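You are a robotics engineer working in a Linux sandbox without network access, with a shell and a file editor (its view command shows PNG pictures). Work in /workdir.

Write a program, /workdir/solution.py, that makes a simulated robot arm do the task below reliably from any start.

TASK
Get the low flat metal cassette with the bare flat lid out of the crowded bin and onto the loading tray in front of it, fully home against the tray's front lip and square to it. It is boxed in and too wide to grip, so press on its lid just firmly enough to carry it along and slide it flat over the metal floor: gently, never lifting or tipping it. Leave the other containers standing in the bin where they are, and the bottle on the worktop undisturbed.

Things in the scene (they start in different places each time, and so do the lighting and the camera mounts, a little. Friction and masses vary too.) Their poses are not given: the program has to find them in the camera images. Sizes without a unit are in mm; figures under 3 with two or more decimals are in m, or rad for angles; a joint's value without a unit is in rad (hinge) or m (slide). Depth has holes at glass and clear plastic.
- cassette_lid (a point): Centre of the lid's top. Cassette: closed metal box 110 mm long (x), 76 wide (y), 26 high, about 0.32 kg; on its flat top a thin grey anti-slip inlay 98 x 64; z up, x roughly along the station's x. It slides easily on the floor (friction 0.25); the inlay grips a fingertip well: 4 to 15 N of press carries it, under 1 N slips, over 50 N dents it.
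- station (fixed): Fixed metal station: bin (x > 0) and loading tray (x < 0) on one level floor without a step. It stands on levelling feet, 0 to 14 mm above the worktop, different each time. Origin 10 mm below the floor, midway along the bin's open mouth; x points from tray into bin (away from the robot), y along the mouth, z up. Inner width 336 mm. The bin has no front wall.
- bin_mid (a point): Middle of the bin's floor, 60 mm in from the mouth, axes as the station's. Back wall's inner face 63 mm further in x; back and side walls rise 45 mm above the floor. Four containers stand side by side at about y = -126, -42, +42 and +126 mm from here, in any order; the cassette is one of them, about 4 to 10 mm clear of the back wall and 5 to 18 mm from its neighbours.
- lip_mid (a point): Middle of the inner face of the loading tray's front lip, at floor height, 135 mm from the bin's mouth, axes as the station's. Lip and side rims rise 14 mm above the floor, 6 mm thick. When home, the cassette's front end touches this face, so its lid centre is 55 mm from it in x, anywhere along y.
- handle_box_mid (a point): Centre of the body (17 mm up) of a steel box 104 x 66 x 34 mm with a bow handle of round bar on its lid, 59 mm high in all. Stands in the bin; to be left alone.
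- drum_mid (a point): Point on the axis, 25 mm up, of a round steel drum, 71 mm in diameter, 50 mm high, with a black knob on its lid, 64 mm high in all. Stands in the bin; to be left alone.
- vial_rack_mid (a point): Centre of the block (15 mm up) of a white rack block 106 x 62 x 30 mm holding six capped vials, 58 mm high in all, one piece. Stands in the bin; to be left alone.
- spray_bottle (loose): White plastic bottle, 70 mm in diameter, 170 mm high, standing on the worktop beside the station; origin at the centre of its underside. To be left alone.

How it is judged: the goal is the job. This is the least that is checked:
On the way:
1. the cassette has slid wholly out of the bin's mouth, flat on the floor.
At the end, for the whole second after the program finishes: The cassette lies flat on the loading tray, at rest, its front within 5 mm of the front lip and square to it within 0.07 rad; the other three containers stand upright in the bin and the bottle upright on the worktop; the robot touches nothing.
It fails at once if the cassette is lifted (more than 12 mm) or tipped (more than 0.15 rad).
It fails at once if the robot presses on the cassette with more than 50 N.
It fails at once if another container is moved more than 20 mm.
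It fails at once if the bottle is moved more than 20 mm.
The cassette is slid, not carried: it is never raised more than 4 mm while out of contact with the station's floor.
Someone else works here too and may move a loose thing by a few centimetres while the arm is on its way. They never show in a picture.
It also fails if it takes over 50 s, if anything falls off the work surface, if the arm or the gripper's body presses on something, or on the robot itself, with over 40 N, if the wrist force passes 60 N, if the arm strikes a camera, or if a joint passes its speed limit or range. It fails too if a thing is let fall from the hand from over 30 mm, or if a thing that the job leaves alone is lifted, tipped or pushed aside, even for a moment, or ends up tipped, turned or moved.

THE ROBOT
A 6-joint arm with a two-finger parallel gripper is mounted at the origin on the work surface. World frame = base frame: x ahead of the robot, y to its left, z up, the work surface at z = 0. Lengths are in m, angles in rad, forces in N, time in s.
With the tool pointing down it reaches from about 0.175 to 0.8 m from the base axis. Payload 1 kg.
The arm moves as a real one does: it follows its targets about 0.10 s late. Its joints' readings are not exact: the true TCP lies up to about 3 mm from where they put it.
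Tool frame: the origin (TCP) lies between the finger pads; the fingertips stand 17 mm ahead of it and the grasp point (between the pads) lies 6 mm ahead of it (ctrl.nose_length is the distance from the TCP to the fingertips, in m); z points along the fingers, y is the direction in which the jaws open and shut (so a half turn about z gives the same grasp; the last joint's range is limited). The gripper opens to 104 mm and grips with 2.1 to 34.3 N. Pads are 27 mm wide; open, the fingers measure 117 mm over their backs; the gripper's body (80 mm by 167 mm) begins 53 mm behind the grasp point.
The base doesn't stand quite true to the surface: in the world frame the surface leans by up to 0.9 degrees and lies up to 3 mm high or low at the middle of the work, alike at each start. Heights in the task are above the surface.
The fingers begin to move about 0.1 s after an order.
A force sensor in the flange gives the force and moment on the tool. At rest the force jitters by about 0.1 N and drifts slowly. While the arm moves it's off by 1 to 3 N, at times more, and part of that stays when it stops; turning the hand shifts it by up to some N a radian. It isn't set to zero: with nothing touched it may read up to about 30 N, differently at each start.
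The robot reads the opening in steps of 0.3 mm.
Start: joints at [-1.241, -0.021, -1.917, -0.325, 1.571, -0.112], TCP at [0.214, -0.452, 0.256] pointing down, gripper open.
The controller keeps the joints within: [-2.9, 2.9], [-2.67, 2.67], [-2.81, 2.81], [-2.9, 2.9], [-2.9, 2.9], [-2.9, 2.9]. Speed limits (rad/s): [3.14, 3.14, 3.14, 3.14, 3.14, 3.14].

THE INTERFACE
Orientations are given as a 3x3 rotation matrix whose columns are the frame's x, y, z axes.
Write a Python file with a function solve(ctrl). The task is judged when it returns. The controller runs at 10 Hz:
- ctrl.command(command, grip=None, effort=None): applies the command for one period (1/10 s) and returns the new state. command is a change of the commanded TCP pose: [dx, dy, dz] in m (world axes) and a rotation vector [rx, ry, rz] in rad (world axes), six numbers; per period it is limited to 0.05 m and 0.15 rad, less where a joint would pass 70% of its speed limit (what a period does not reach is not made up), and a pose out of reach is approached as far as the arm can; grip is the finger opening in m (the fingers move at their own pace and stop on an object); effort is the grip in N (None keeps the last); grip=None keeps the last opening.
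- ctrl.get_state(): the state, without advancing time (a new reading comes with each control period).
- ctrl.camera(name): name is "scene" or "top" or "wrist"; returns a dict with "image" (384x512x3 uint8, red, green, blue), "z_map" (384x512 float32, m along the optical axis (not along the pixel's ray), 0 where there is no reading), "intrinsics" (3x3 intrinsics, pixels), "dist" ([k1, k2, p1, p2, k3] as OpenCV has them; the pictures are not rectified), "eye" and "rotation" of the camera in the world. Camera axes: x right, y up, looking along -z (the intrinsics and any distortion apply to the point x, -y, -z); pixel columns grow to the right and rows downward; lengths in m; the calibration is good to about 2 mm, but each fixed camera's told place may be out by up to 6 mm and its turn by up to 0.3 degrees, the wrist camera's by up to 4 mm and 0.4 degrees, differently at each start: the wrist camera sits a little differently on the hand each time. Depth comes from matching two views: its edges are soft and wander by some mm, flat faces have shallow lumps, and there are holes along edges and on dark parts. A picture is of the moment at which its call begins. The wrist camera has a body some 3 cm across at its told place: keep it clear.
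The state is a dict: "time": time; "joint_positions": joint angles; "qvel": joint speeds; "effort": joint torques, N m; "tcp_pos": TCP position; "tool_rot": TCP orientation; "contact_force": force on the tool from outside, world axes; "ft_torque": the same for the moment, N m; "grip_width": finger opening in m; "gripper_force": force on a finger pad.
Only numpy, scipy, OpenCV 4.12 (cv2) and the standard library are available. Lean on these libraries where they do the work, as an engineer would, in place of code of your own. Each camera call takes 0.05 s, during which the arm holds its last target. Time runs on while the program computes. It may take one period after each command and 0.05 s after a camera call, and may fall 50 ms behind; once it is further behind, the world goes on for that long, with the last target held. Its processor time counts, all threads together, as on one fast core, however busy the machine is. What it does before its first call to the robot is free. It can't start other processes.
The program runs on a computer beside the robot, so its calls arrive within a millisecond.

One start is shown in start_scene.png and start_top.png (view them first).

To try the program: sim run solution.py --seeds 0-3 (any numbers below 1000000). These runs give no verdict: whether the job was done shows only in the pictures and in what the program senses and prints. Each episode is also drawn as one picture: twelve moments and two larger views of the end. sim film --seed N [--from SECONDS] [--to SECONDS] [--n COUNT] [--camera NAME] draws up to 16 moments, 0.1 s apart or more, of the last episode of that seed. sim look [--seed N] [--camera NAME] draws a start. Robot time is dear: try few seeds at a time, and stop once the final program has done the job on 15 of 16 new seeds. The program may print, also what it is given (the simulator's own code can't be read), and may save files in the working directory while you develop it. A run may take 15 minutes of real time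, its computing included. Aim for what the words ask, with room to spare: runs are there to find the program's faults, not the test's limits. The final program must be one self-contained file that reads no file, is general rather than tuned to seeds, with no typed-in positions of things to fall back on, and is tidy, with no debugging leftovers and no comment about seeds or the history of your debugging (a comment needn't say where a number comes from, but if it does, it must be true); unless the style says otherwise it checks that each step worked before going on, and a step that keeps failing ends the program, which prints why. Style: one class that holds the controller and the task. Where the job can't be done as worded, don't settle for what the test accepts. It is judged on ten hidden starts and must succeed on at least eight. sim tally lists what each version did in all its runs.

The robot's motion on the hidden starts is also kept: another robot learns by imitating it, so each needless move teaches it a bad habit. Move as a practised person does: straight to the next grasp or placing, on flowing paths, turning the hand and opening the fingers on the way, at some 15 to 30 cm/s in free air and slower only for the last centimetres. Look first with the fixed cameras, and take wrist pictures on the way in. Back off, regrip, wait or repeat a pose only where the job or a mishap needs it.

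View /workdir/start_scene.png

View /workdir/start_top.png

```bash
cd /workdir; ls -la; sim --help; sim run --help; sim look --help; nproc; python3 -c "import matplotlib; print(matplotlib.__version__)"
```

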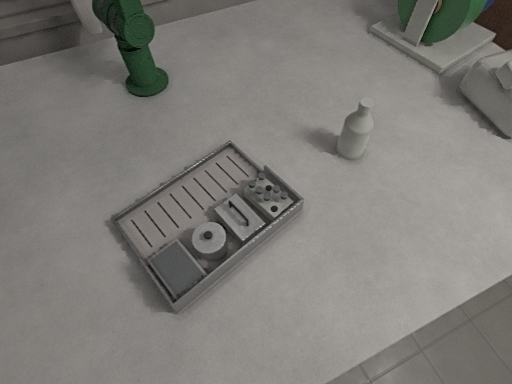

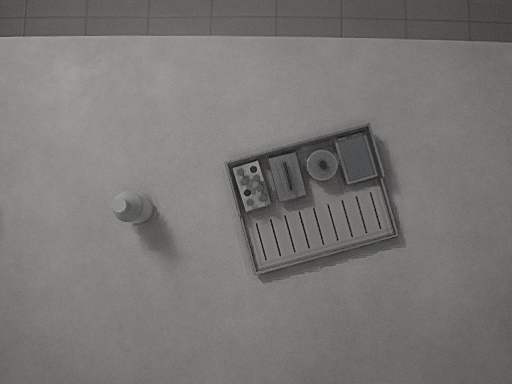

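```text
total 488
drwxr-xr-x  3 agent agent   4096 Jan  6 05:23 .
drwxr-xr-x 23 root  root    4096 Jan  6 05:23 ..
drwxr-xr-x  2 agent agent   4096 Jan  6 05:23 pics
-rw-r--r--  1 agent agent 244408 Jan  1  1970 start_scene.png
-rw-r--r--  1 agent agent 239811 Jan  1  1970 start_top.png
usage: sim [-h] {run,look,film,tally} ...

positional arguments:
  {run,look,film,tally}

options:
  -h, --help            show this help message and exit
usage: sim run [-h] [--seeds SEEDS] [--film] program

positional arguments:
  program

options:
  -h, --help     show this help message and exit
  --seeds SEEDS
  --film
usage: sim look [-h] [--seed SEED] [--camera CAMERA]

options:
  -h, --help       show this help message and exit
  --seed SEED
  --camera CAMERA
4
Traceback (most recent call last):
  File "<string>", line 1, in <module>
    import matplotlib; print(matplotlib.__version__)
    ^^^^^^^^^^^^^^^^^
ModuleNotFoundError: No module named 'matplotlib'
```

```bash
cd /workdir; mkdir -p data; cat > probe.py <<'E'
import numpy as np, pickle, os, time
def solve(ctrl):
    d={n:ctrl.camera(n) for n in ("scene","top","wrist")}
    d['state']=ctrl.get_state()
    print(ctrl.nose_length, [a for a in dir(ctrl) if a[0]!='_'])
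    print(d['state'])
    for n in ("scene","top","wrist"):
        print(n,{k:v for k,v in d[n].items() if k not in('image','z_map')})
    pickle.dump(d,open('data/p_%d.pkl'%(time.time()*1000%1e9),'wb'))
E
sim run probe.py --seeds 0-5; ls data pics
```

```text
seed 0: ran (1.45 s)
  peaks (forces smoothed over 0.04 s; joint_speed as a share of its limit): {'wrist_N': 0.01, 'joint_speed': 0.0}
  printed:
    0.017 ['MotionError', 'camera', 'command', 'get_state', 'nose_length']
    {'time': 0.15, 'joint_positions': array([-1.24044456, -0.02058824, -1.92027191, -0.32022336,  1.57239632,
           -0.11183643]), 'qvel': array([ 0.0001197 ,  0.00040291, -0.0008167 , -0.00025797, -0.00016396,
           -0.00039387]), 'effort': array([ 3.64417803e-03, -1.06768539e+01,  9.08935957e+00, -1.81733920e+00,
           -2.00225977e-02,  1.20122167e-02]), 'tcp_pos': array([ 0.21354127, -0.44985678,  0.25284304]), 'tool_rot': array([[ 0.42790648, -0.90382208, -0.00129687],
           [-0.90378369, -0.42790081,  0.00871439],
           [-0.00843119, -0.00255685, -0.99996119]]), 'contact_force': array([ 3.04550895,  5.74361369, -9.48068813]), 'ft_torque': array([ 0.16632973, -0.01123044,  0.0684738 ]), 'gripper_force': 0.0, 'grip_width': 0.103632}
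    scene {'intrinsics': array([[311.54561759,   0.        , 261.07877705],
           [  0.        , 311.54561759, 192.6523163 ],
           [  0.        ,   0.        ,   1.        ]]), 'dist': array([0.00314462, 0.        , 0.        , 0.        , 0.        ]), 'eye': array([ 0.92042589, -0.05548967,  0.66641776]), 'rotation': array([[ 4.17063609e-01, -7.54244275e-01,  5.07122786e-01],
           [ 9.08877234e-01,  3.46318664e-01, -2.32390957e-01],
           [-3.46537172e-04,  5.57834166e-01,  8.29952362e-01]])}
    top {'intrinsics': array([[508.84835692,   0.        , 254.41261823],
           [  0.        , 508.84835692, 192.78383407],
           [  0.        ,   0.        ,   1.        ]]), 'dist': array([-0.08234671,  0.        ,  0.        ,  0.        ,  0.        ]), 'eye': array([0.447056  , 0.12985092, 1.21097324]), 'rotation': array([[ 0.01106495,  0.99557367, -0.0933308 ],
           [-0.9999017 ,  0.01182005,  0.00754164],
           [ 0.00861143,  0.09323818,  0.99560659]])}
    wrist {'intrinsics': array([[310.0405938 ,   0.        , 255.12087389],
           [  0.        , 310.0405938 , 192.87755205],
           [  0.        ,   0.        ,   1.        ]]), 'dist': array([-0.07526434,  0.        ,  0.        ,  0.        ,  0.        ]), 'eye': array([ 0.2484664 , -0.51340351,  0.38071958]), 'rotation': array([[-0.90368178,  0.4126973 ,  0.11419358],
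           [-0.42820036, -0.86974952, -0.24531658],
           [-0.00192168, -0.27058586,  0.96269393]])}
seed 1: ran (1.45 s)
  peaks (forces smoothed over 0.04 s; joint_speed as a share of its limit): {'wrist_N': 0.01, 'joint_speed': 0.0}
  printed:
    0.017 ['MotionError', 'camera', 'command', 'get_state', 'nose_length']
    {'time': 0.15, 'joint_positions': array([-1.24044322, -0.02059082, -1.92027222, -0.32022423,  1.57239607,
           -0.1118384 ]), 'qvel': array([ 1.30615617e-04, -5.58950438e-04, -4.04293362e-04,  1.61283771e-04,
            7.45325070e-05,  9.93413269e-04]), 'effort': array([-2.66618110e-02, -1.06208244e+01,  9.07439635e+00, -1.79372899e+00,
            7.18983508e-03,  7.29528814e-03]), 'tcp_pos': array([ 0.21354181, -0.44985647,  0.2528443 ]), 'tool_rot': array([[ 0.42790948, -0.90382066, -0.0012961 ],
           [-0.9037823 , -0.42790381,  0.00871134],
           [-0.00842809, -0.00255628, -0.99996122]]), 'contact_force': array([ 0.87674594, -5.55774095, -2.40980357]), 'ft_torque': array([ 0.02911132,  0.00148785, -0.0004639 ]), 'gripper_force': 0.0, 'grip_width': 0.103632}
    scene {'intrinsics': array([[311.54561759,   0.        , 261.07877705],
           [  0.        , 311.54561759, 192.6523163 ],
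           [  0.        ,   0.        ,   1.        ]]), 'dist': array([0.00314462, 0.        , 0.        , 0.        , 0.        ]), 'eye': array([ 0.90457476, -0.03473895,  0.6665556 ]), 'rotation': array([[ 0.42926856, -0.77530415,  0.46328391],
           [ 0.90306012,  0.37669302, -0.20636082],
           [-0.01452341,  0.50695744,  0.86184873]])}
    top {'intrinsics': array([[508.84835692,   0.        , 254.41261823],
           [  0.        , 508.84835692, 192.78383407],
           [  0.        ,   0.        ,   1.        ]]), 'dist': array([-0.08234671,  0.        ,  0.        ,  0.        ,  0.        ]), 'eye': array([0.44654038, 0.15035879, 1.19266689]), 'rotation': array([[ 0.01409073,  0.99523544, -0.09647728],
           [-0.99930171,  0.01735589,  0.03308864],
           [ 0.03460544,  0.09594367,  0.99478504]])}
    wrist {'intrinsics': array([[310.0405938 ,   0.        , 255.12087389],
           [  0.        , 310.0405938 , 192.87755205],
           [  0.        ,   0.        ,   1.        ]]), 'dist': array([-0.07526434,  0.        ,  0.        ,  0.        ,  0.        ]), 'eye': array([ 0.24847233, -0.51340143,  0.38072041]), 'rotation': array([[-0.90368178,  0.4126973 ,  0.11419358],
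           [-0.42820036, -0.86974952, -0.24531658],
           [-0.00192168, -0.27058586,  0.96269393]])}
seed 2: ran (1.45 s)
  peaks (forces smoothed over 0.04 s; joint_speed as a share of its limit): {'wrist_N': 0.01, 'joint_speed': 0.0}
  printed:
    0.017 ['MotionError', 'camera', 'command', 'get_state', 'nose_length']
    {'time': 0.15, 'joint_positions': array([-1.24044226, -0.02059065, -1.92027307, -0.3202253 ,  1.57239712,
           -0.11183676]), 'qvel': array([-2.58649291e-04,  3.40068503e-04, -5.50093514e-05,  4.50916322e-04,
            1.72409317e-04,  2.97063908e-04]), 'effort': array([-6.19567559e-03, -1.06707451e+01,  9.07832393e+00, -1.79783949e+00,
           -1.60629897e-02, -8.87906226e-03]), 'tcp_pos': array([ 0.21354241, -0.44985615,  0.25284396]), 'tool_rot': array([[ 0.42790887, -0.90382095, -0.0012951 ],
           [-0.90378259, -0.42790319,  0.00871163],
           [-0.00842793, -0.0025573 , -0.99996121]]), 'contact_force': array([-0.33765468, -1.9366162 , -8.05880469]), 'ft_torque': array([ 0.05982596, -0.11571322,  0.02842736]), 'gripper_force': 0.0, 'grip_width': 0.103632}
    scene {'intrinsics': array([[311.54561759,   0.        , 261.07877705],
           [  0.        , 311.54561759, 192.6523163 ],
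           [  0.        ,   0.        ,   1.        ]]), 'dist': array([0.00314462, 0.        , 0.        , 0.        , 0.        ]), 'eye': array([ 0.89298599, -0.02930416,  0.66051356]), 'rotation': array([[ 0.43445924, -0.76153639,  0.48094437],
           [ 0.90067499,  0.36409707, -0.23710312],
           [ 0.00545222,  0.53618621,  0.84408212]])}
    top {'intrinsics': array([[508.84835692,   0.        , 254.41261823],
           [  0.        , 508.84835692, 192.78383407],
           [  0.        ,   0.        ,   1.        ]]), 'dist': array([-0.08234671,  0.        ,  0.        ,  0.        ,  0.        ]), 'eye': array([0.44434992, 0.12171277, 1.19416254]), 'rotation': array([[ 2.54771072e-03,  9.95986601e-01, -8.94661933e-02],
           [-9.99765114e-01,  6.11340679e-04, -2.16643304e-02],
           [-2.15226885e-02,  8.95003733e-02,  9.95754215e-01]])}
    wrist {'intrinsics': array([[310.0405938 ,   0.        , 255.12087389],
           [  0.        , 310.0405938 , 192.87755205],
           [  0.        ,   0.        ,   1.        ]]), 'dist': array([-0.07526434,  0.        ,  0.        ,  0.        ,  0.        ]), 'eye': array([ 0.24848571, -0.51339165,  0.38071717]), 'rotation': array([[-0.90368178,  0.4126973 ,  0.11419358],
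           [-0.42820036, -0.86974952, -0.24531658],
           [-0.00192168, -0.27058586,  0.96269393]])}
seed 3: ran (1.45 s)
  peaks (forces smoothed over 0.04 s; joint_speed as a share of its limit): {'wrist_N': 0.01, 'joint_speed': 0.0}
  printed:
    0.017 ['MotionError', 'camera', 'command', 'get_state', 'nose_length']
    {'time': 0.15, 'joint_positions': array([-1.24043909, -0.0205901 , -1.92027051, -0.3202244 ,  1.57239569,
           -0.11183835]), 'qvel': array([2.99874280e-04, 4.44656273e-04, 2.16846735e-05, 5.46168647e-05,
           7.35363196e-04, 6.76776193e-04]), 'effort': array([ -0.01557805, -10.6729284 ,   9.07153206,  -1.80291248,
            -0.04194489,  -0.0187528 ]), 'tcp_pos': array([ 0.21354379, -0.44985616,  0.25284483]), 'tool_rot': array([[ 0.42791317, -0.90381892, -0.00129611],
           [-0.90378056, -0.4279075 ,  0.00871011],
           [-0.00842698, -0.00255577, -0.99996123]]), 'contact_force': array([2.73642978, 0.05092482, 0.36518845]), 'ft_torque': array([-0.00850235, -0.02105566,  0.03550916]), 'gripper_force': 0.0, 'grip_width': 0.103632}
    scene {'intrinsics': array([[311.54561759,   0.        , 261.07877705],
           [  0.        , 311.54561759, 192.6523163 ],
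           [  0.        ,   0.        ,   1.        ]]), 'dist': array([0.00314462, 0.        , 0.        , 0.        , 0.        ]), 'eye': array([ 0.90998815, -0.02950742,  0.66131331]), 'rotation': array([[ 0.3915817 , -0.77165498,  0.5012109 ],
           [ 0.92010417,  0.33340225, -0.20555109],
           [-0.00849032,  0.54165628,  0.84055719]])}
    top {'intrinsics': array([[508.84835692,   0.        , 254.41261823],
           [  0.        , 508.84835692, 192.78383407],
           [  0.        ,   0.        ,   1.        ]]), 'dist': array([-0.08234671,  0.        ,  0.        ,  0.        ,  0.        ]), 'eye': array([0.47302869, 0.11850247, 1.22730091]), 'rotation': array([[ 0.014943  ,  0.99848393, -0.05297684],
           [-0.99988067,  0.01512951,  0.00312125],
           [ 0.00391803,  0.05292388,  0.99859086]])}
    wrist {'intrinsics': array([[310.0405938 ,   0.        , 255.12087389],
           [  0.        , 310.0405938 , 192.87755205],
           [  0.        ,   0.        ,   1.        ]]), 'dist': array([-0.07526434,  0.        ,  0.        ,  0.        ,  0.        ]), 'eye': array([ 0.24847313, -0.51340128,  0.38072066]), 'rotation': array([[-0.90368178,  0.4126973 ,  0.11419358],
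           [-0.42820036, -0.86974952, -0.24531658],
           [-0.00192168, -0.27058586,  0.96269393]])}
seed 4: ran (1.45 s)
  peaks (forces smoothed over 0.04 s; joint_speed as a share of its limit): {'wrist_N': 0.01, 'joint_speed': 0.0}
  printed:
    0.017 ['MotionError', 'camera', 'command', 'get_state', 'nose_length']
    {'time': 0.15, 'joint_positions': array([-1.24043909, -0.0205914 , -1.92026869, -0.32022224,  1.57239512,
           -0.11183748]), 'qvel': array([-5.60592507e-04,  1.20427463e-04, -3.52251441e-04,  5.28627550e-05,
            8.65810156e-05, -6.09794980e-05]), 'effort': array([-2.89522729e-02, -1.06829553e+01,  9.05578558e+00, -1.78185351e+00,
           -2.25139249e-03, -1.46226391e-02]), 'tcp_pos': array([ 0.21354372, -0.44985629,  0.25284604]), 'tool_rot': array([[ 0.42791239, -0.90381929, -0.00129635],
           [-0.90378094, -0.42790672,  0.00870903],
           [-0.0084261 , -0.00255509, -0.99996124]]), 'contact_force': array([-6.74215319, -0.7579582 , -1.81374159]), 'ft_torque': array([-0.01357749,  0.18259275,  0.05630081]), 'gripper_force': 0.0, 'grip_width': 0.103632}
    scene {'intrinsics': array([[311.54561759,   0.        , 261.07877705],
           [  0.        , 311.54561759, 192.6523163 ],
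           [  0.        ,   0.        ,   1.        ]]), 'dist': array([0.00314462, 0.        , 0.        , 0.        , 0.        ]), 'eye': array([ 0.93352613, -0.03890955,  0.65584891]), 'rotation': array([[ 0.35425986, -0.74890252,  0.56004015],
           [ 0.93513949,  0.28129833, -0.21537268],
           [ 0.00375479,  0.60001356,  0.79998102]])}
    top {'intrinsics': array([[508.84835692,   0.        , 254.41261823],
           [  0.        , 508.84835692, 192.78383407],
           [  0.        ,   0.        ,   1.        ]]), 'dist': array([-0.08234671,  0.        ,  0.        ,  0.        ,  0.        ]), 'eye': array([0.46306563, 0.12140464, 1.21683423]), 'rotation': array([[-0.0272926 ,  0.99537952, -0.09205825],
           [-0.99960722, -0.02658957,  0.00885497],
           [ 0.00636626,  0.09226377,  0.99571425]])}
    wrist {'intrinsics': array([[310.0405938 ,   0.        , 255.12087389],
           [  0.        , 310.0405938 , 192.87755205],
           [  0.        ,   0.        ,   1.        ]]), 'dist': array([-0.07526434,  0.        ,  0.        ,  0.        ,  0.        ]), 'eye': array([ 0.24846987, -0.51340311,  0.38072091]), 'rotation': array([[-0.90368178,  0.4126973 ,  0.11419358],
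           [-0.42820036, -0.86974952, -0.24531658],
           [-0.00192168, -0.27058586,  0.96269393]])}
seed 5: ran (1.45 s)
  peaks (forces smoothed over 0.04 s; joint_speed as a share of its limit): {'wrist_N': 0.01, 'joint_speed': 0.0}
  printed:
    0.017 ['MotionError', 'camera', 'command', 'get_state', 'nose_length']
    {'time': 0.15, 'joint_positions': array([-1.24044084, -0.02058698, -1.92027183, -0.3202248 ,  1.57239573,
           -0.11183964]), 'qvel': array([ 7.66104383e-05,  7.85166977e-04, -1.08662180e-04,  2.12679036e-04,
            2.81701016e-04, -7.47526360e-04]), 'effort': array([-6.62820598e-03, -1.06658578e+01,  9.05310945e+00, -1.80228369e+00,
           -4.85365905e-03,  7.45341547e-03]), 'tcp_pos': array([ 0.21354295, -0.44985636,  0.25284269]), 'tool_rot': array([[ 0.42791275, -0.90381912, -0.00129738],
           [-0.90378072, -0.42790708,  0.00871394],
           [-0.00843098, -0.00255626, -0.99996119]]), 'contact_force': array([ 0.95582031, -6.79632088, -1.19089239]), 'ft_torque': array([-0.45222077, -0.04669412, -0.17928613]), 'gripper_force': 0.0, 'grip_width': 0.103632}
    scene {'intrinsics': array([[311.54561759,   0.        , 261.07877705],
           [  0.        , 311.54561759, 192.6523163 ],
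           [  0.        ,   0.        ,   1.        ]]), 'dist': array([0.00314462, 0.        , 0.        , 0.        , 0.        ]), 'eye': array([ 0.932623  , -0.03433378,  0.66288414]), 'rotation': array([[ 0.38957316, -0.76320627,  0.51550843],
           [ 0.92095602,  0.328     , -0.21037113],
           [-0.0085302 ,  0.55671553,  0.83065941]])}
    top {'intrinsics': array([[508.84835692,   0.        , 254.41261823],
           [  0.        , 508.84835692, 192.78383407],
           [  0.        ,   0.        ,   1.        ]]), 'dist': array([-0.08234671,  0.        ,  0.        ,  0.        ,  0.        ]), 'eye': array([0.45016331, 0.12970296, 1.22435417]), 'rotation': array([[-0.00697972,  0.99648586, -0.08346981],
           [-0.99986224, -0.00569749,  0.01558992],
           [ 0.01505957,  0.08356712,  0.99638835]])}
    wrist {'intrinsics': array([[310.0405938 ,   0.        , 255.12087389],
           [  0.        , 310.0405938 , 192.87755205],
           [  0.        ,   0.        ,   1.        ]]), 'dist': array([-0.07526434,  0.        ,  0.        ,  0.        ,  0.        ]), 'eye': array([ 0.24848234, -0.51339311,  0.38071695]), 'rotation': array([[-0.90368178,  0.4126973 ,  0.11419358],
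           [-0.42820036, -0.86974952, -0.24531658],
           [-0.00192168, -0.27058586,  0.96269393]])}
6 run
data:
p_213047957.pkl
p_213048027.pkl
p_213048163.pkl
p_213048191.pkl
p_213050072.pkl
p_213050094.pkl

pics:
```

```bash
cd /workdir; cat > viz.py <<'E'
import numpy as np, cv2, pickle, glob
def cloud(c):
    h,w=c['z_map'].shape
    uv=np.stack(np.meshgrid(np.arange(w),np.arange(h)),-1).reshape(-1,1,2).astype(np.float32)
    n=cv2.undistortPoints(uv,c['intrinsics'],c['dist']).reshape(h,w,2)
    z=c['z_map']
    p=np.stack([n[...,0]*z,-n[...,1]*z,-z],-1)
    return p@c['rotation'].T+c['eye'], z>0
def hm(c,lo=-0.01,hi=0.09):
    P,ok=cloud(c)
    im=cv2.applyColorMap(np.clip((P[...,2]-lo)/(hi-lo)*255,0,255).astype(np.uint8),cv2.COLORMAP_TURBO); im[~ok]=0
    return im
if __name__=='__main__':
    fs=sorted(glob.glob('data/p_*'))
    rows=[]
    for f in fs:
        d=pickle.load(open(f,'rb'))
        rows.append(np.hstack([d['top']['image'][...,::-1],hm(d['top']),d['scene']['image'][...,::-1],hm(d['scene'])]))
    cv2.imwrite('a.png',np.vstack(rows[:3])); cv2.imwrite('b.png',np.vstack(rows[3:]))
    cv2.imwrite('w.png',np.hstack([d['wrist']['image'][...,::-1],hm(d['wrist'],0,0.35)]))
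E
python3 viz.py
```

View /workdir/a.png

View /workdir/b.png

View /workdir/w.png

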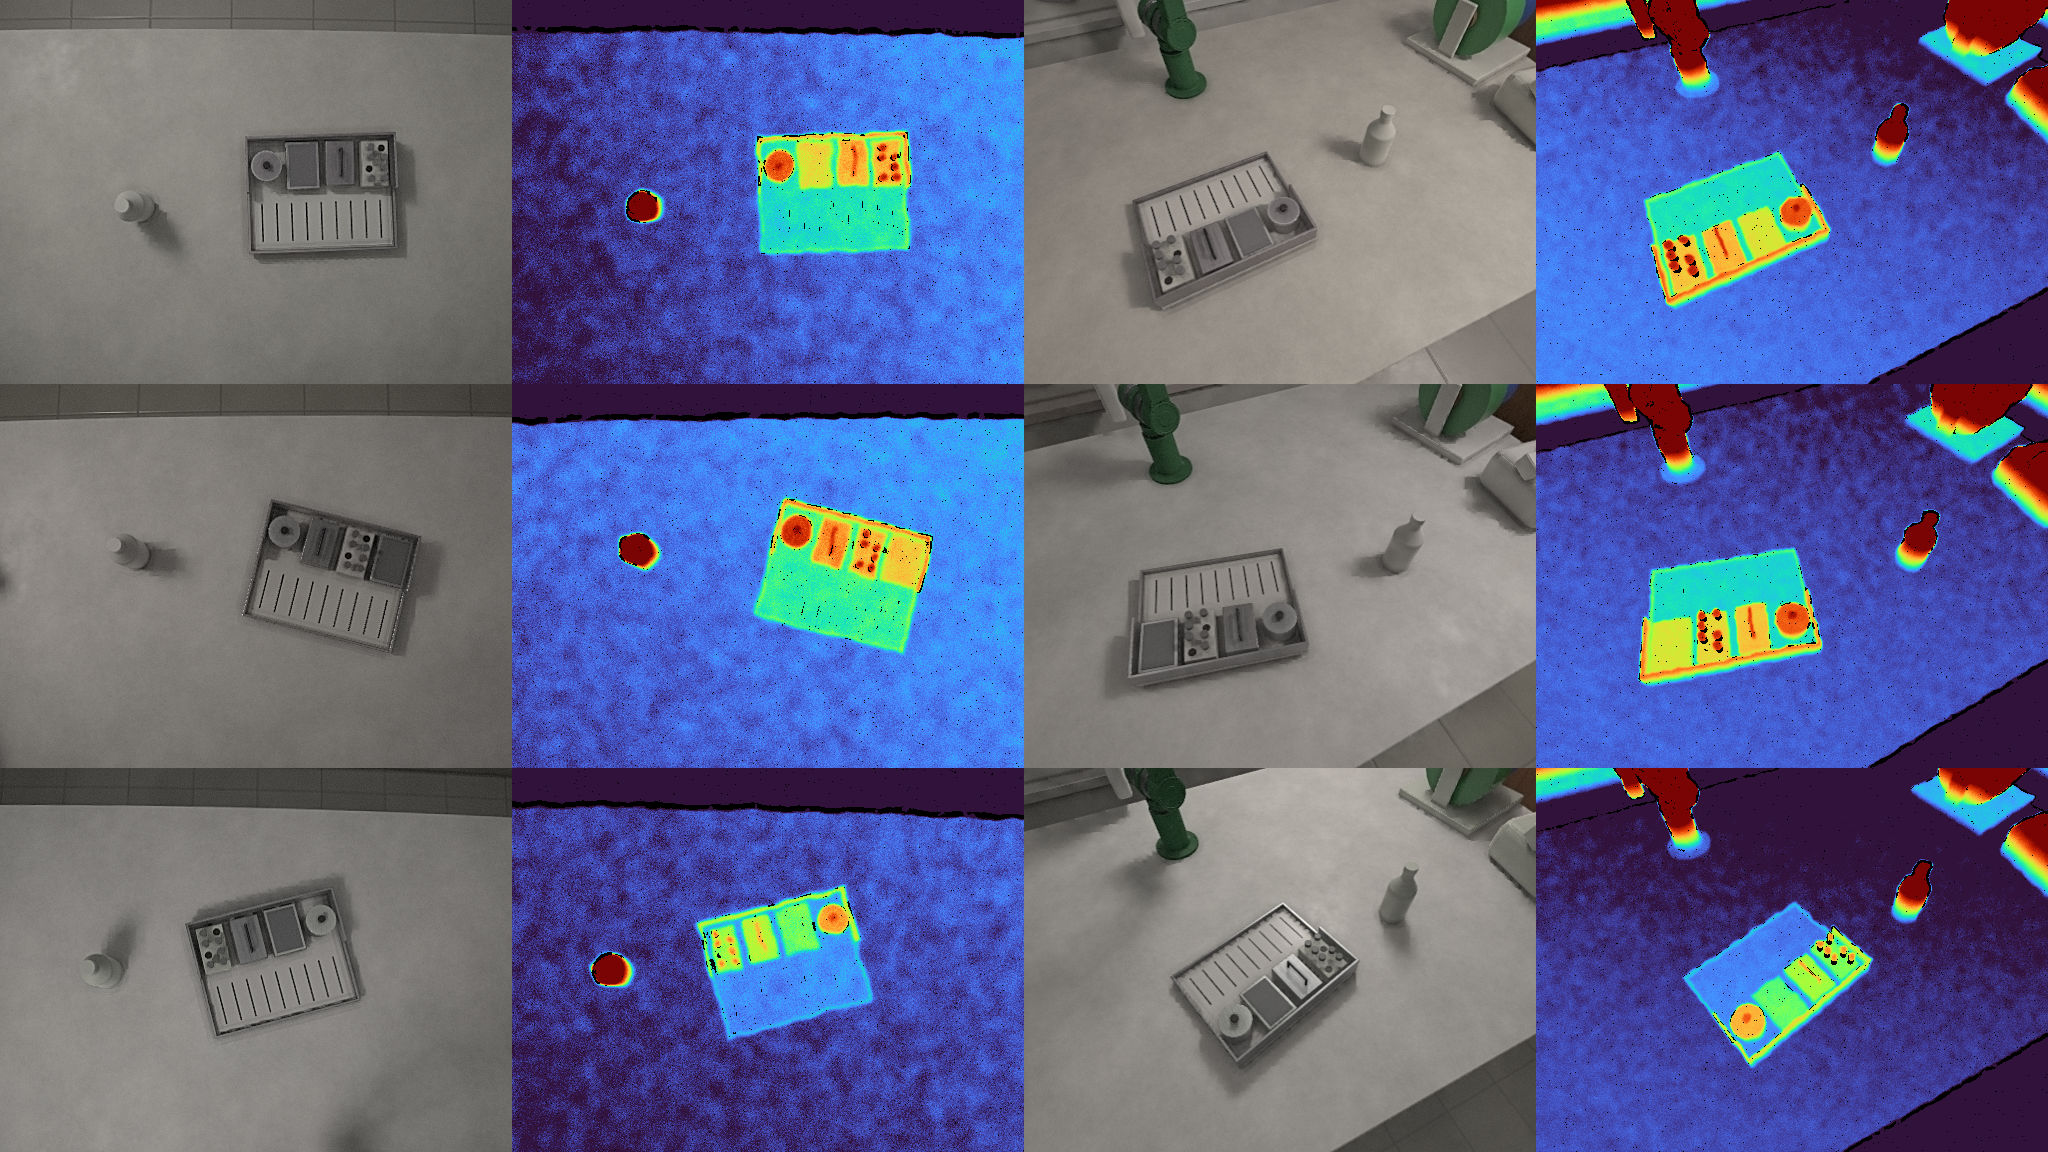

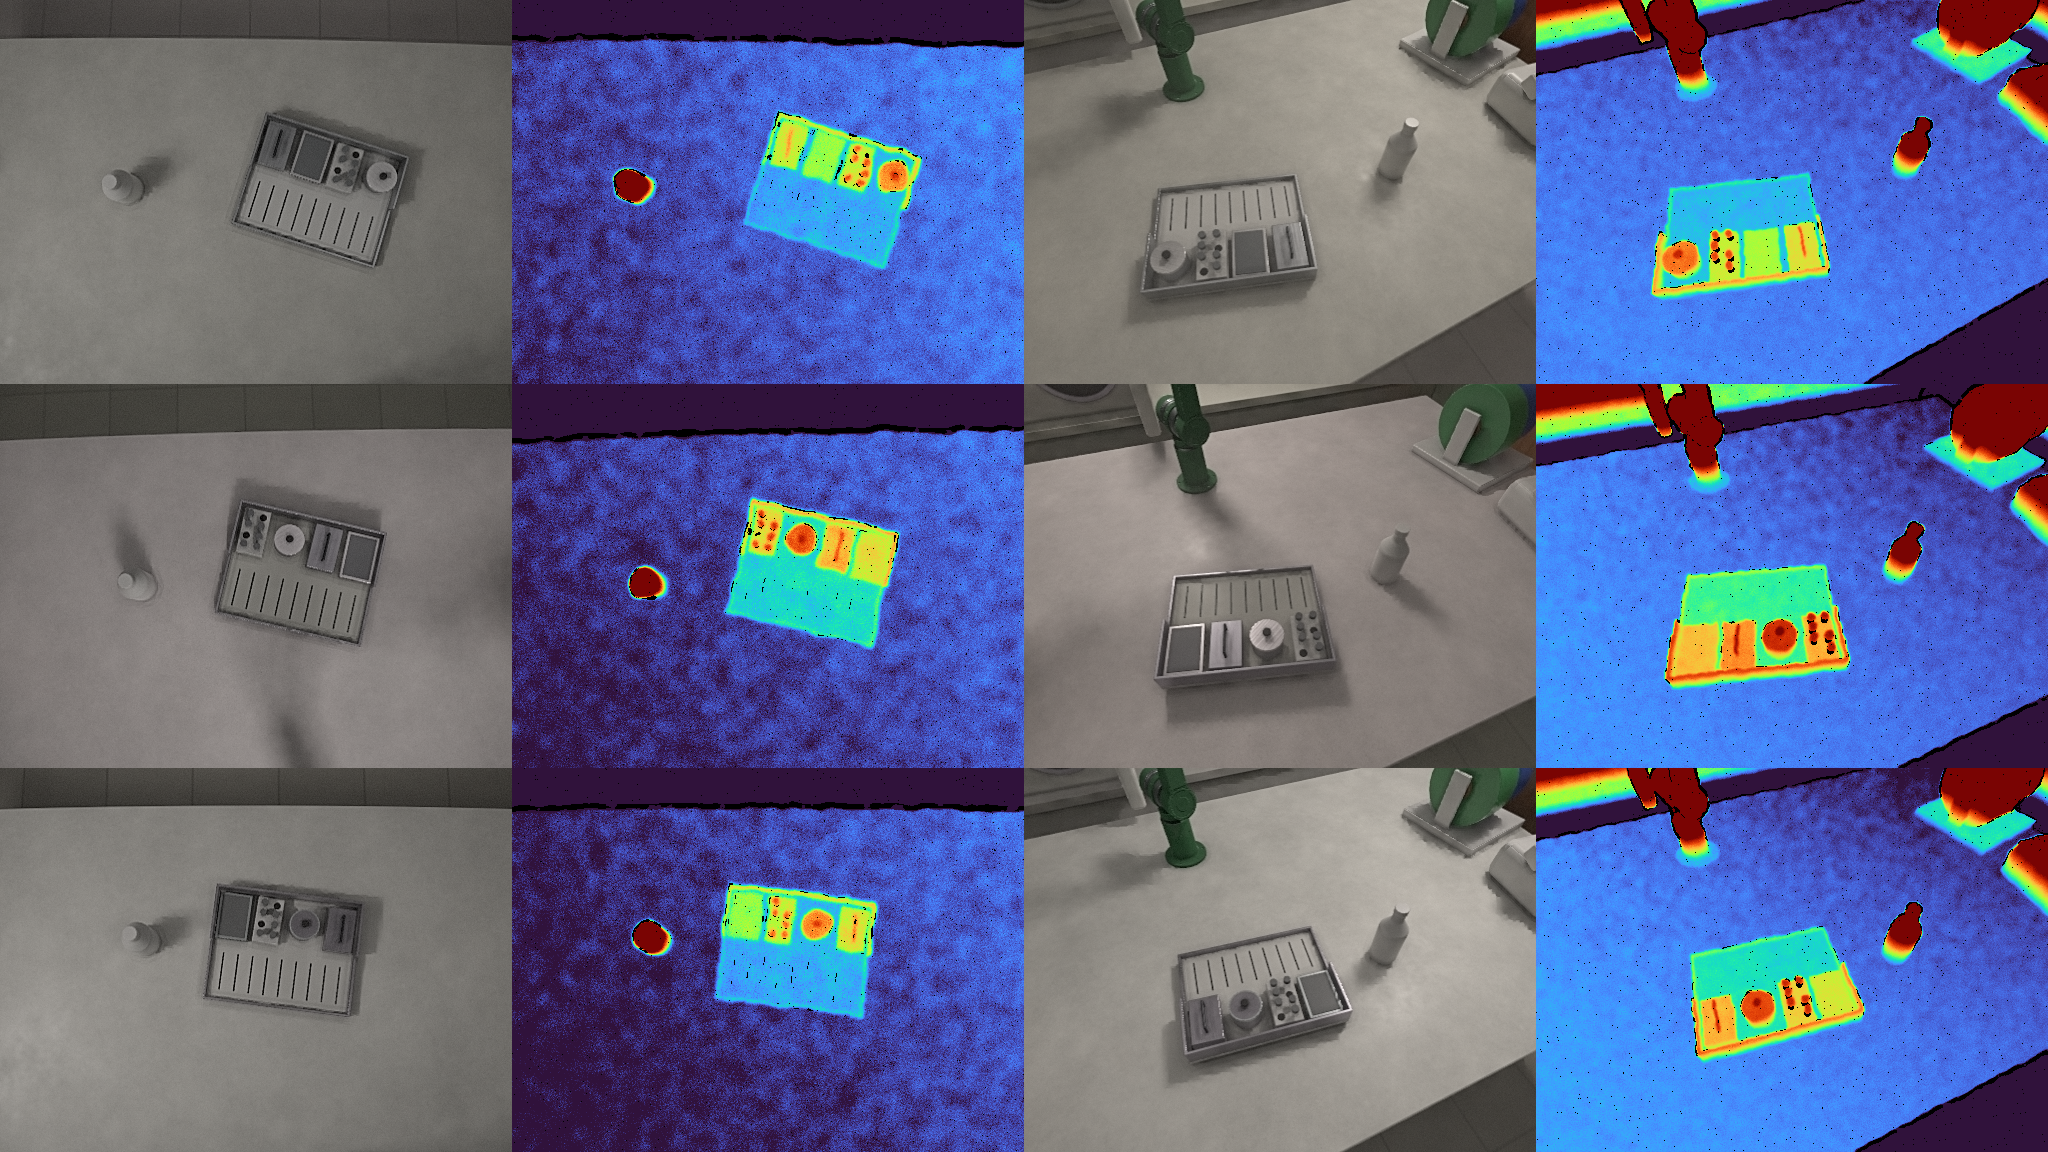

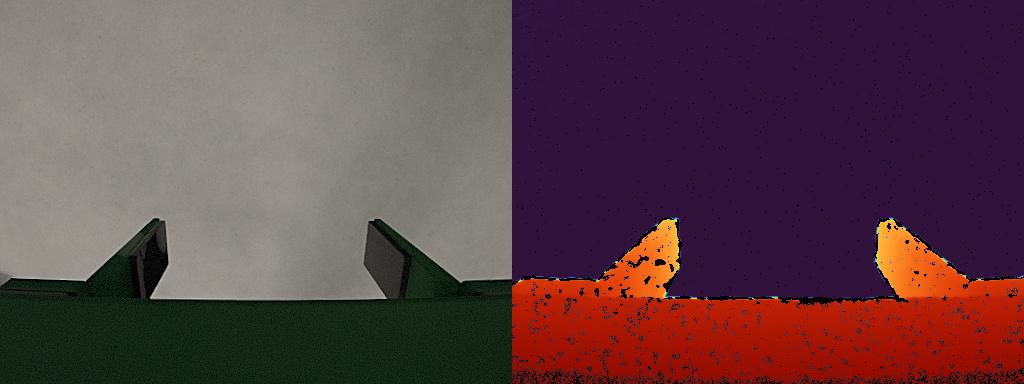

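```bash
cd /workdir; cat > t1.py <<'E'
import numpy as np, cv2, pickle, glob
from viz import cloud
from scipy import ndimage
def plane(p,tols):
    A=np.c_[p[:,:2],np.ones(len(p))]; c=np.array([0,0,np.median(p[:,2])])
    for t in tols:
        k=np.abs(A@c-p[:,2])<t; c=np.linalg.lstsq(A[k],p[k,2],rcond=None)[0]
    return c
def coarse(c):
    P,ok=cloud(c)
    w=ok&(np.hypot(P[...,0],P[...,1])<0.85)&(P[...,0]>0.15)&(np.abs(P[...,2])<0.25)
    T=plane(P[w][::7],(0.02,0.008,0.005))
    H=P[...,2]-P[...,:2]@T[:2]-T[2]
    m=(w&(H>0.007)&(H<0.11)).astype(np.uint8)
    m=cv2.morphologyEx(cv2.morphologyEx(m,cv2.MORPH_CLOSE,np.ones((3,3))),cv2.MORPH_OPEN,np.ones((5,5)))
    L,n=ndimage.label(m); i=np.argmax(np.bincount(L.ravel())[1:])+1
    k=(L==i)&w&(H>0.012)
    (cx,cy),(a,b),ang=cv2.minAreaRect(P[k][:,:2].astype(np.float32))
    yaw=np.radians(ang if a<b else ang+90); yaw=(yaw+np.pi/2)%np.pi-np.pi/2
    ex=np.array([np.cos(yaw),np.sin(yaw)]); ey=np.array([-ex[1],ex[0]])
    o=np.array([cx,cy])+0.006*ex
    x=(P[...,:2]-o)@ex; y=(P[...,:2]-o)@ey
    fl=np.median(H[w&(x<-0.02)&(x>-0.115)&(abs(y)<0.15)])
    sc=[]
    for s in(-.126,-.042,.042,.126):
        h=H[w&(abs(x-0.06)<0.035)&(abs(y-s)<0.022)]-fl
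        sc.append(np.mean(np.abs(h-0.026)))
    s=(-.126,-.042,.042,.126)[int(np.argmin(sc))]
    lid=o+0.06*ex+s*ey
    return dict(T=T,o=o,yaw=yaw,size=sorted((a,b)),fl=fl,sc=np.array(sc),lid=np.r_[lid,lid@T[:2]+T[2]+fl+0.026])
if __name__=='__main__':
    np.set_printoptions(precision=4,suppress=True,linewidth=200)
    for f in sorted(glob.glob('data/p_*')):
        d=pickle.load(open(f,'rb'))
        for n in('top','scene'): print(n,{k:np.round(v,4) for k,v in coarse(d[n]).items()})
    P,ok=cloud(d['wrist']); s=d['state']; Q=(P-s['tcp_pos'])@s['tool_rot']
    print((d['wrist']['eye']-s['tcp_pos'])@s['tool_rot'])
    for z in np.arange(0.02,-0.07,-0.005):
        k=ok&(abs(Q[...,2]-z)<0.0025)&(Q[...,1]>0)
        if k.sum()>3: print(round(z,3),np.percentile(Q[k][:,0],[2,98]),np.percentile(Q[k][:,1],[2,98]))
E
python3 t1.py
```

```text
top {'T': array([ 0.0045, -0.0134, -0.0009]), 'o': array([ 0.549 , -0.0472]), 'yaw': np.float64(0.0455), 'size': array([0.2922, 0.3776]), 'fl': np.float64(0.0211), 'sc': array([0.0128, 0.0116, 0.0027, 0.0229]), 'lid': array([ 0.6071, -0.0025,  0.049 ])}
scene {'T': array([ 0.0075, -0.0109, -0.0028]), 'o': array([ 0.5342, -0.0336]), 'yaw': np.float64(0.0458), 'size': array([0.294 , 0.3873]), 'fl': np.float64(0.0212), 'sc': array([0.016 , 0.0108, 0.0009, 0.0236]), 'lid': array([0.5923, 0.0111, 0.0487])}
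top {'T': array([ 0.0073, -0.008 ,  0.0021]), 'o': array([ 0.5612, -0.033 ]), 'yaw': np.float64(-0.2472), 'size': array([0.2945, 0.3717]), 'fl': np.float64(0.0213), 'sc': array([0.0019, 0.0086, 0.0121, 0.0235]), 'lid': array([ 0.5886, -0.1699,  0.0551])}
scene {'T': array([ 0.0052, -0.0056, -0.0037]), 'o': array([ 0.5377, -0.0291]), 'yaw': np.float64(-0.2454), 'size': array([0.2944, 0.3887]), 'fl': np.float64(0.0217), 'sc': array([0.001 , 0.0134, 0.011 , 0.0237]), 'lid': array([ 0.5653, -0.1659,  0.0479])}
top {'T': array([ 0.0067, -0.0046, -0.0068]), 'o': array([0.5685, 0.0658]), 'yaw': np.float64(0.2721), 'size': array([0.2891, 0.3731]), 'fl': np.float64(0.0116), 'sc': array([0.0248, 0.0019, 0.0117, 0.0118]), 'lid': array([0.6375, 0.0415, 0.0349])}
scene {'T': array([ 0.0085, -0.0077, -0.0103]), 'o': array([0.5585, 0.0768]), 'yaw': np.float64(0.272), 'size': array([0.2874, 0.3828]), 'fl': np.float64(0.0121), 'sc': array([0.0239, 0.0014, 0.0112, 0.0119]), 'lid': array([0.6276, 0.0524, 0.0327])}
top {'T': array([ 0.0049, -0.0101, -0.0013]), 'o': array([ 0.5783, -0.0386]), 'yaw': np.float64(-0.3011), 'size': array([0.292 , 0.3698]), 'fl': np.float64(0.0105), 'sc': array([0.024 , 0.0141, 0.002 , 0.0112]), 'lid': array([ 0.648 , -0.0163,  0.0386])}
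scene {'T': array([ 0.0054, -0.0054,  0.0013]), 'o': array([ 0.5645, -0.0383]), 'yaw': np.float64(-0.2931), 'size': array([0.2836, 0.3852]), 'fl': np.float64(0.0107), 'sc': array([0.0252, 0.0132, 0.0009, 0.0116]), 'lid': array([ 0.634 , -0.0154,  0.0415])}
top {'T': array([ 0.0051, -0.0081, -0.0052]), 'o': array([ 0.5897, -0.0016]), 'yaw': np.float64(-0.2558), 'size': array([0.2945, 0.3739]), 'fl': np.float64(0.0237), 'sc': array([0.0024, 0.0114, 0.0229, 0.0116]), 'lid': array([ 0.6159, -0.1387,  0.0487])}
scene {'T': array([ 0.0034, -0.0102,  0.0029]), 'o': array([0.5715, 0.0019]), 'yaw': np.float64(-0.2542), 'size': array([0.2963, 0.3917]), 'fl': np.float64(0.0236), 'sc': array([0.001 , 0.0111, 0.025 , 0.0148]), 'lid': array([ 0.5979, -0.1352,  0.0559])}
top {'T': array([ 0.0072, -0.0092, -0.0078]), 'o': array([0.5883, 0.0394]), 'yaw': np.float64(-0.1365), 'size': array([0.2945, 0.373 ]), 'fl': np.float64(0.0173), 'sc': array([0.0104, 0.0222, 0.0111, 0.002 ]), 'lid': array([0.6649, 0.1561, 0.0389])}
scene {'T': array([ 0.0057, -0.0116,  0.0026]), 'o': array([0.5756, 0.0461]), 'yaw': np.float64(-0.1197), 'size': array([0.2888, 0.3815]), 'fl': np.float64(0.017), 'sc': array([0.0111, 0.0246, 0.0158, 0.001 ]), 'lid': array([0.6502, 0.1641, 0.0473])}
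[ 0.0713 -0.0047 -0.1285]
0.02 [-0.012   0.0167] [0.053  0.0768]
0.015 [-0.0116  0.0175] [0.052  0.0613]
0.01 [-0.0087  0.0176] [0.052  0.0813]
0.005 [-0.0067  0.0177] [0.0523 0.0653]
-0.0 [-0.0072  0.0181] [0.0524 0.0614]
-0.005 [-0.0067  0.0177] [0.052  0.0619]
-0.01 [-0.0062  0.0181] [0.0521 0.0626]
-0.015 [-0.0051  0.0181] [0.0523 0.0713]
-0.02 [-0.0016  0.0177] [0.0521 0.062 ]
-0.025 [0.0006 0.0179] [0.0526 0.063 ]
-0.03 [0.0044 0.0178] [0.051  0.0859]
-0.035 [0.0075 0.0177] [0.0504 0.0784]
-0.04 [0.0099 0.0178] [0.0283 0.0739]
-0.045 [0.0132 0.0197] [0.031  0.0645]
-0.05 [0.0169 0.0235] [0.038  0.0727]
-0.055 [0.0204 0.0239] [0.0275 0.0695]
-0.06 [0.0226 0.0258] [0.0026 0.0662]
-0.065 [0.0263 0.0282] [0.0011 0.0579]
```

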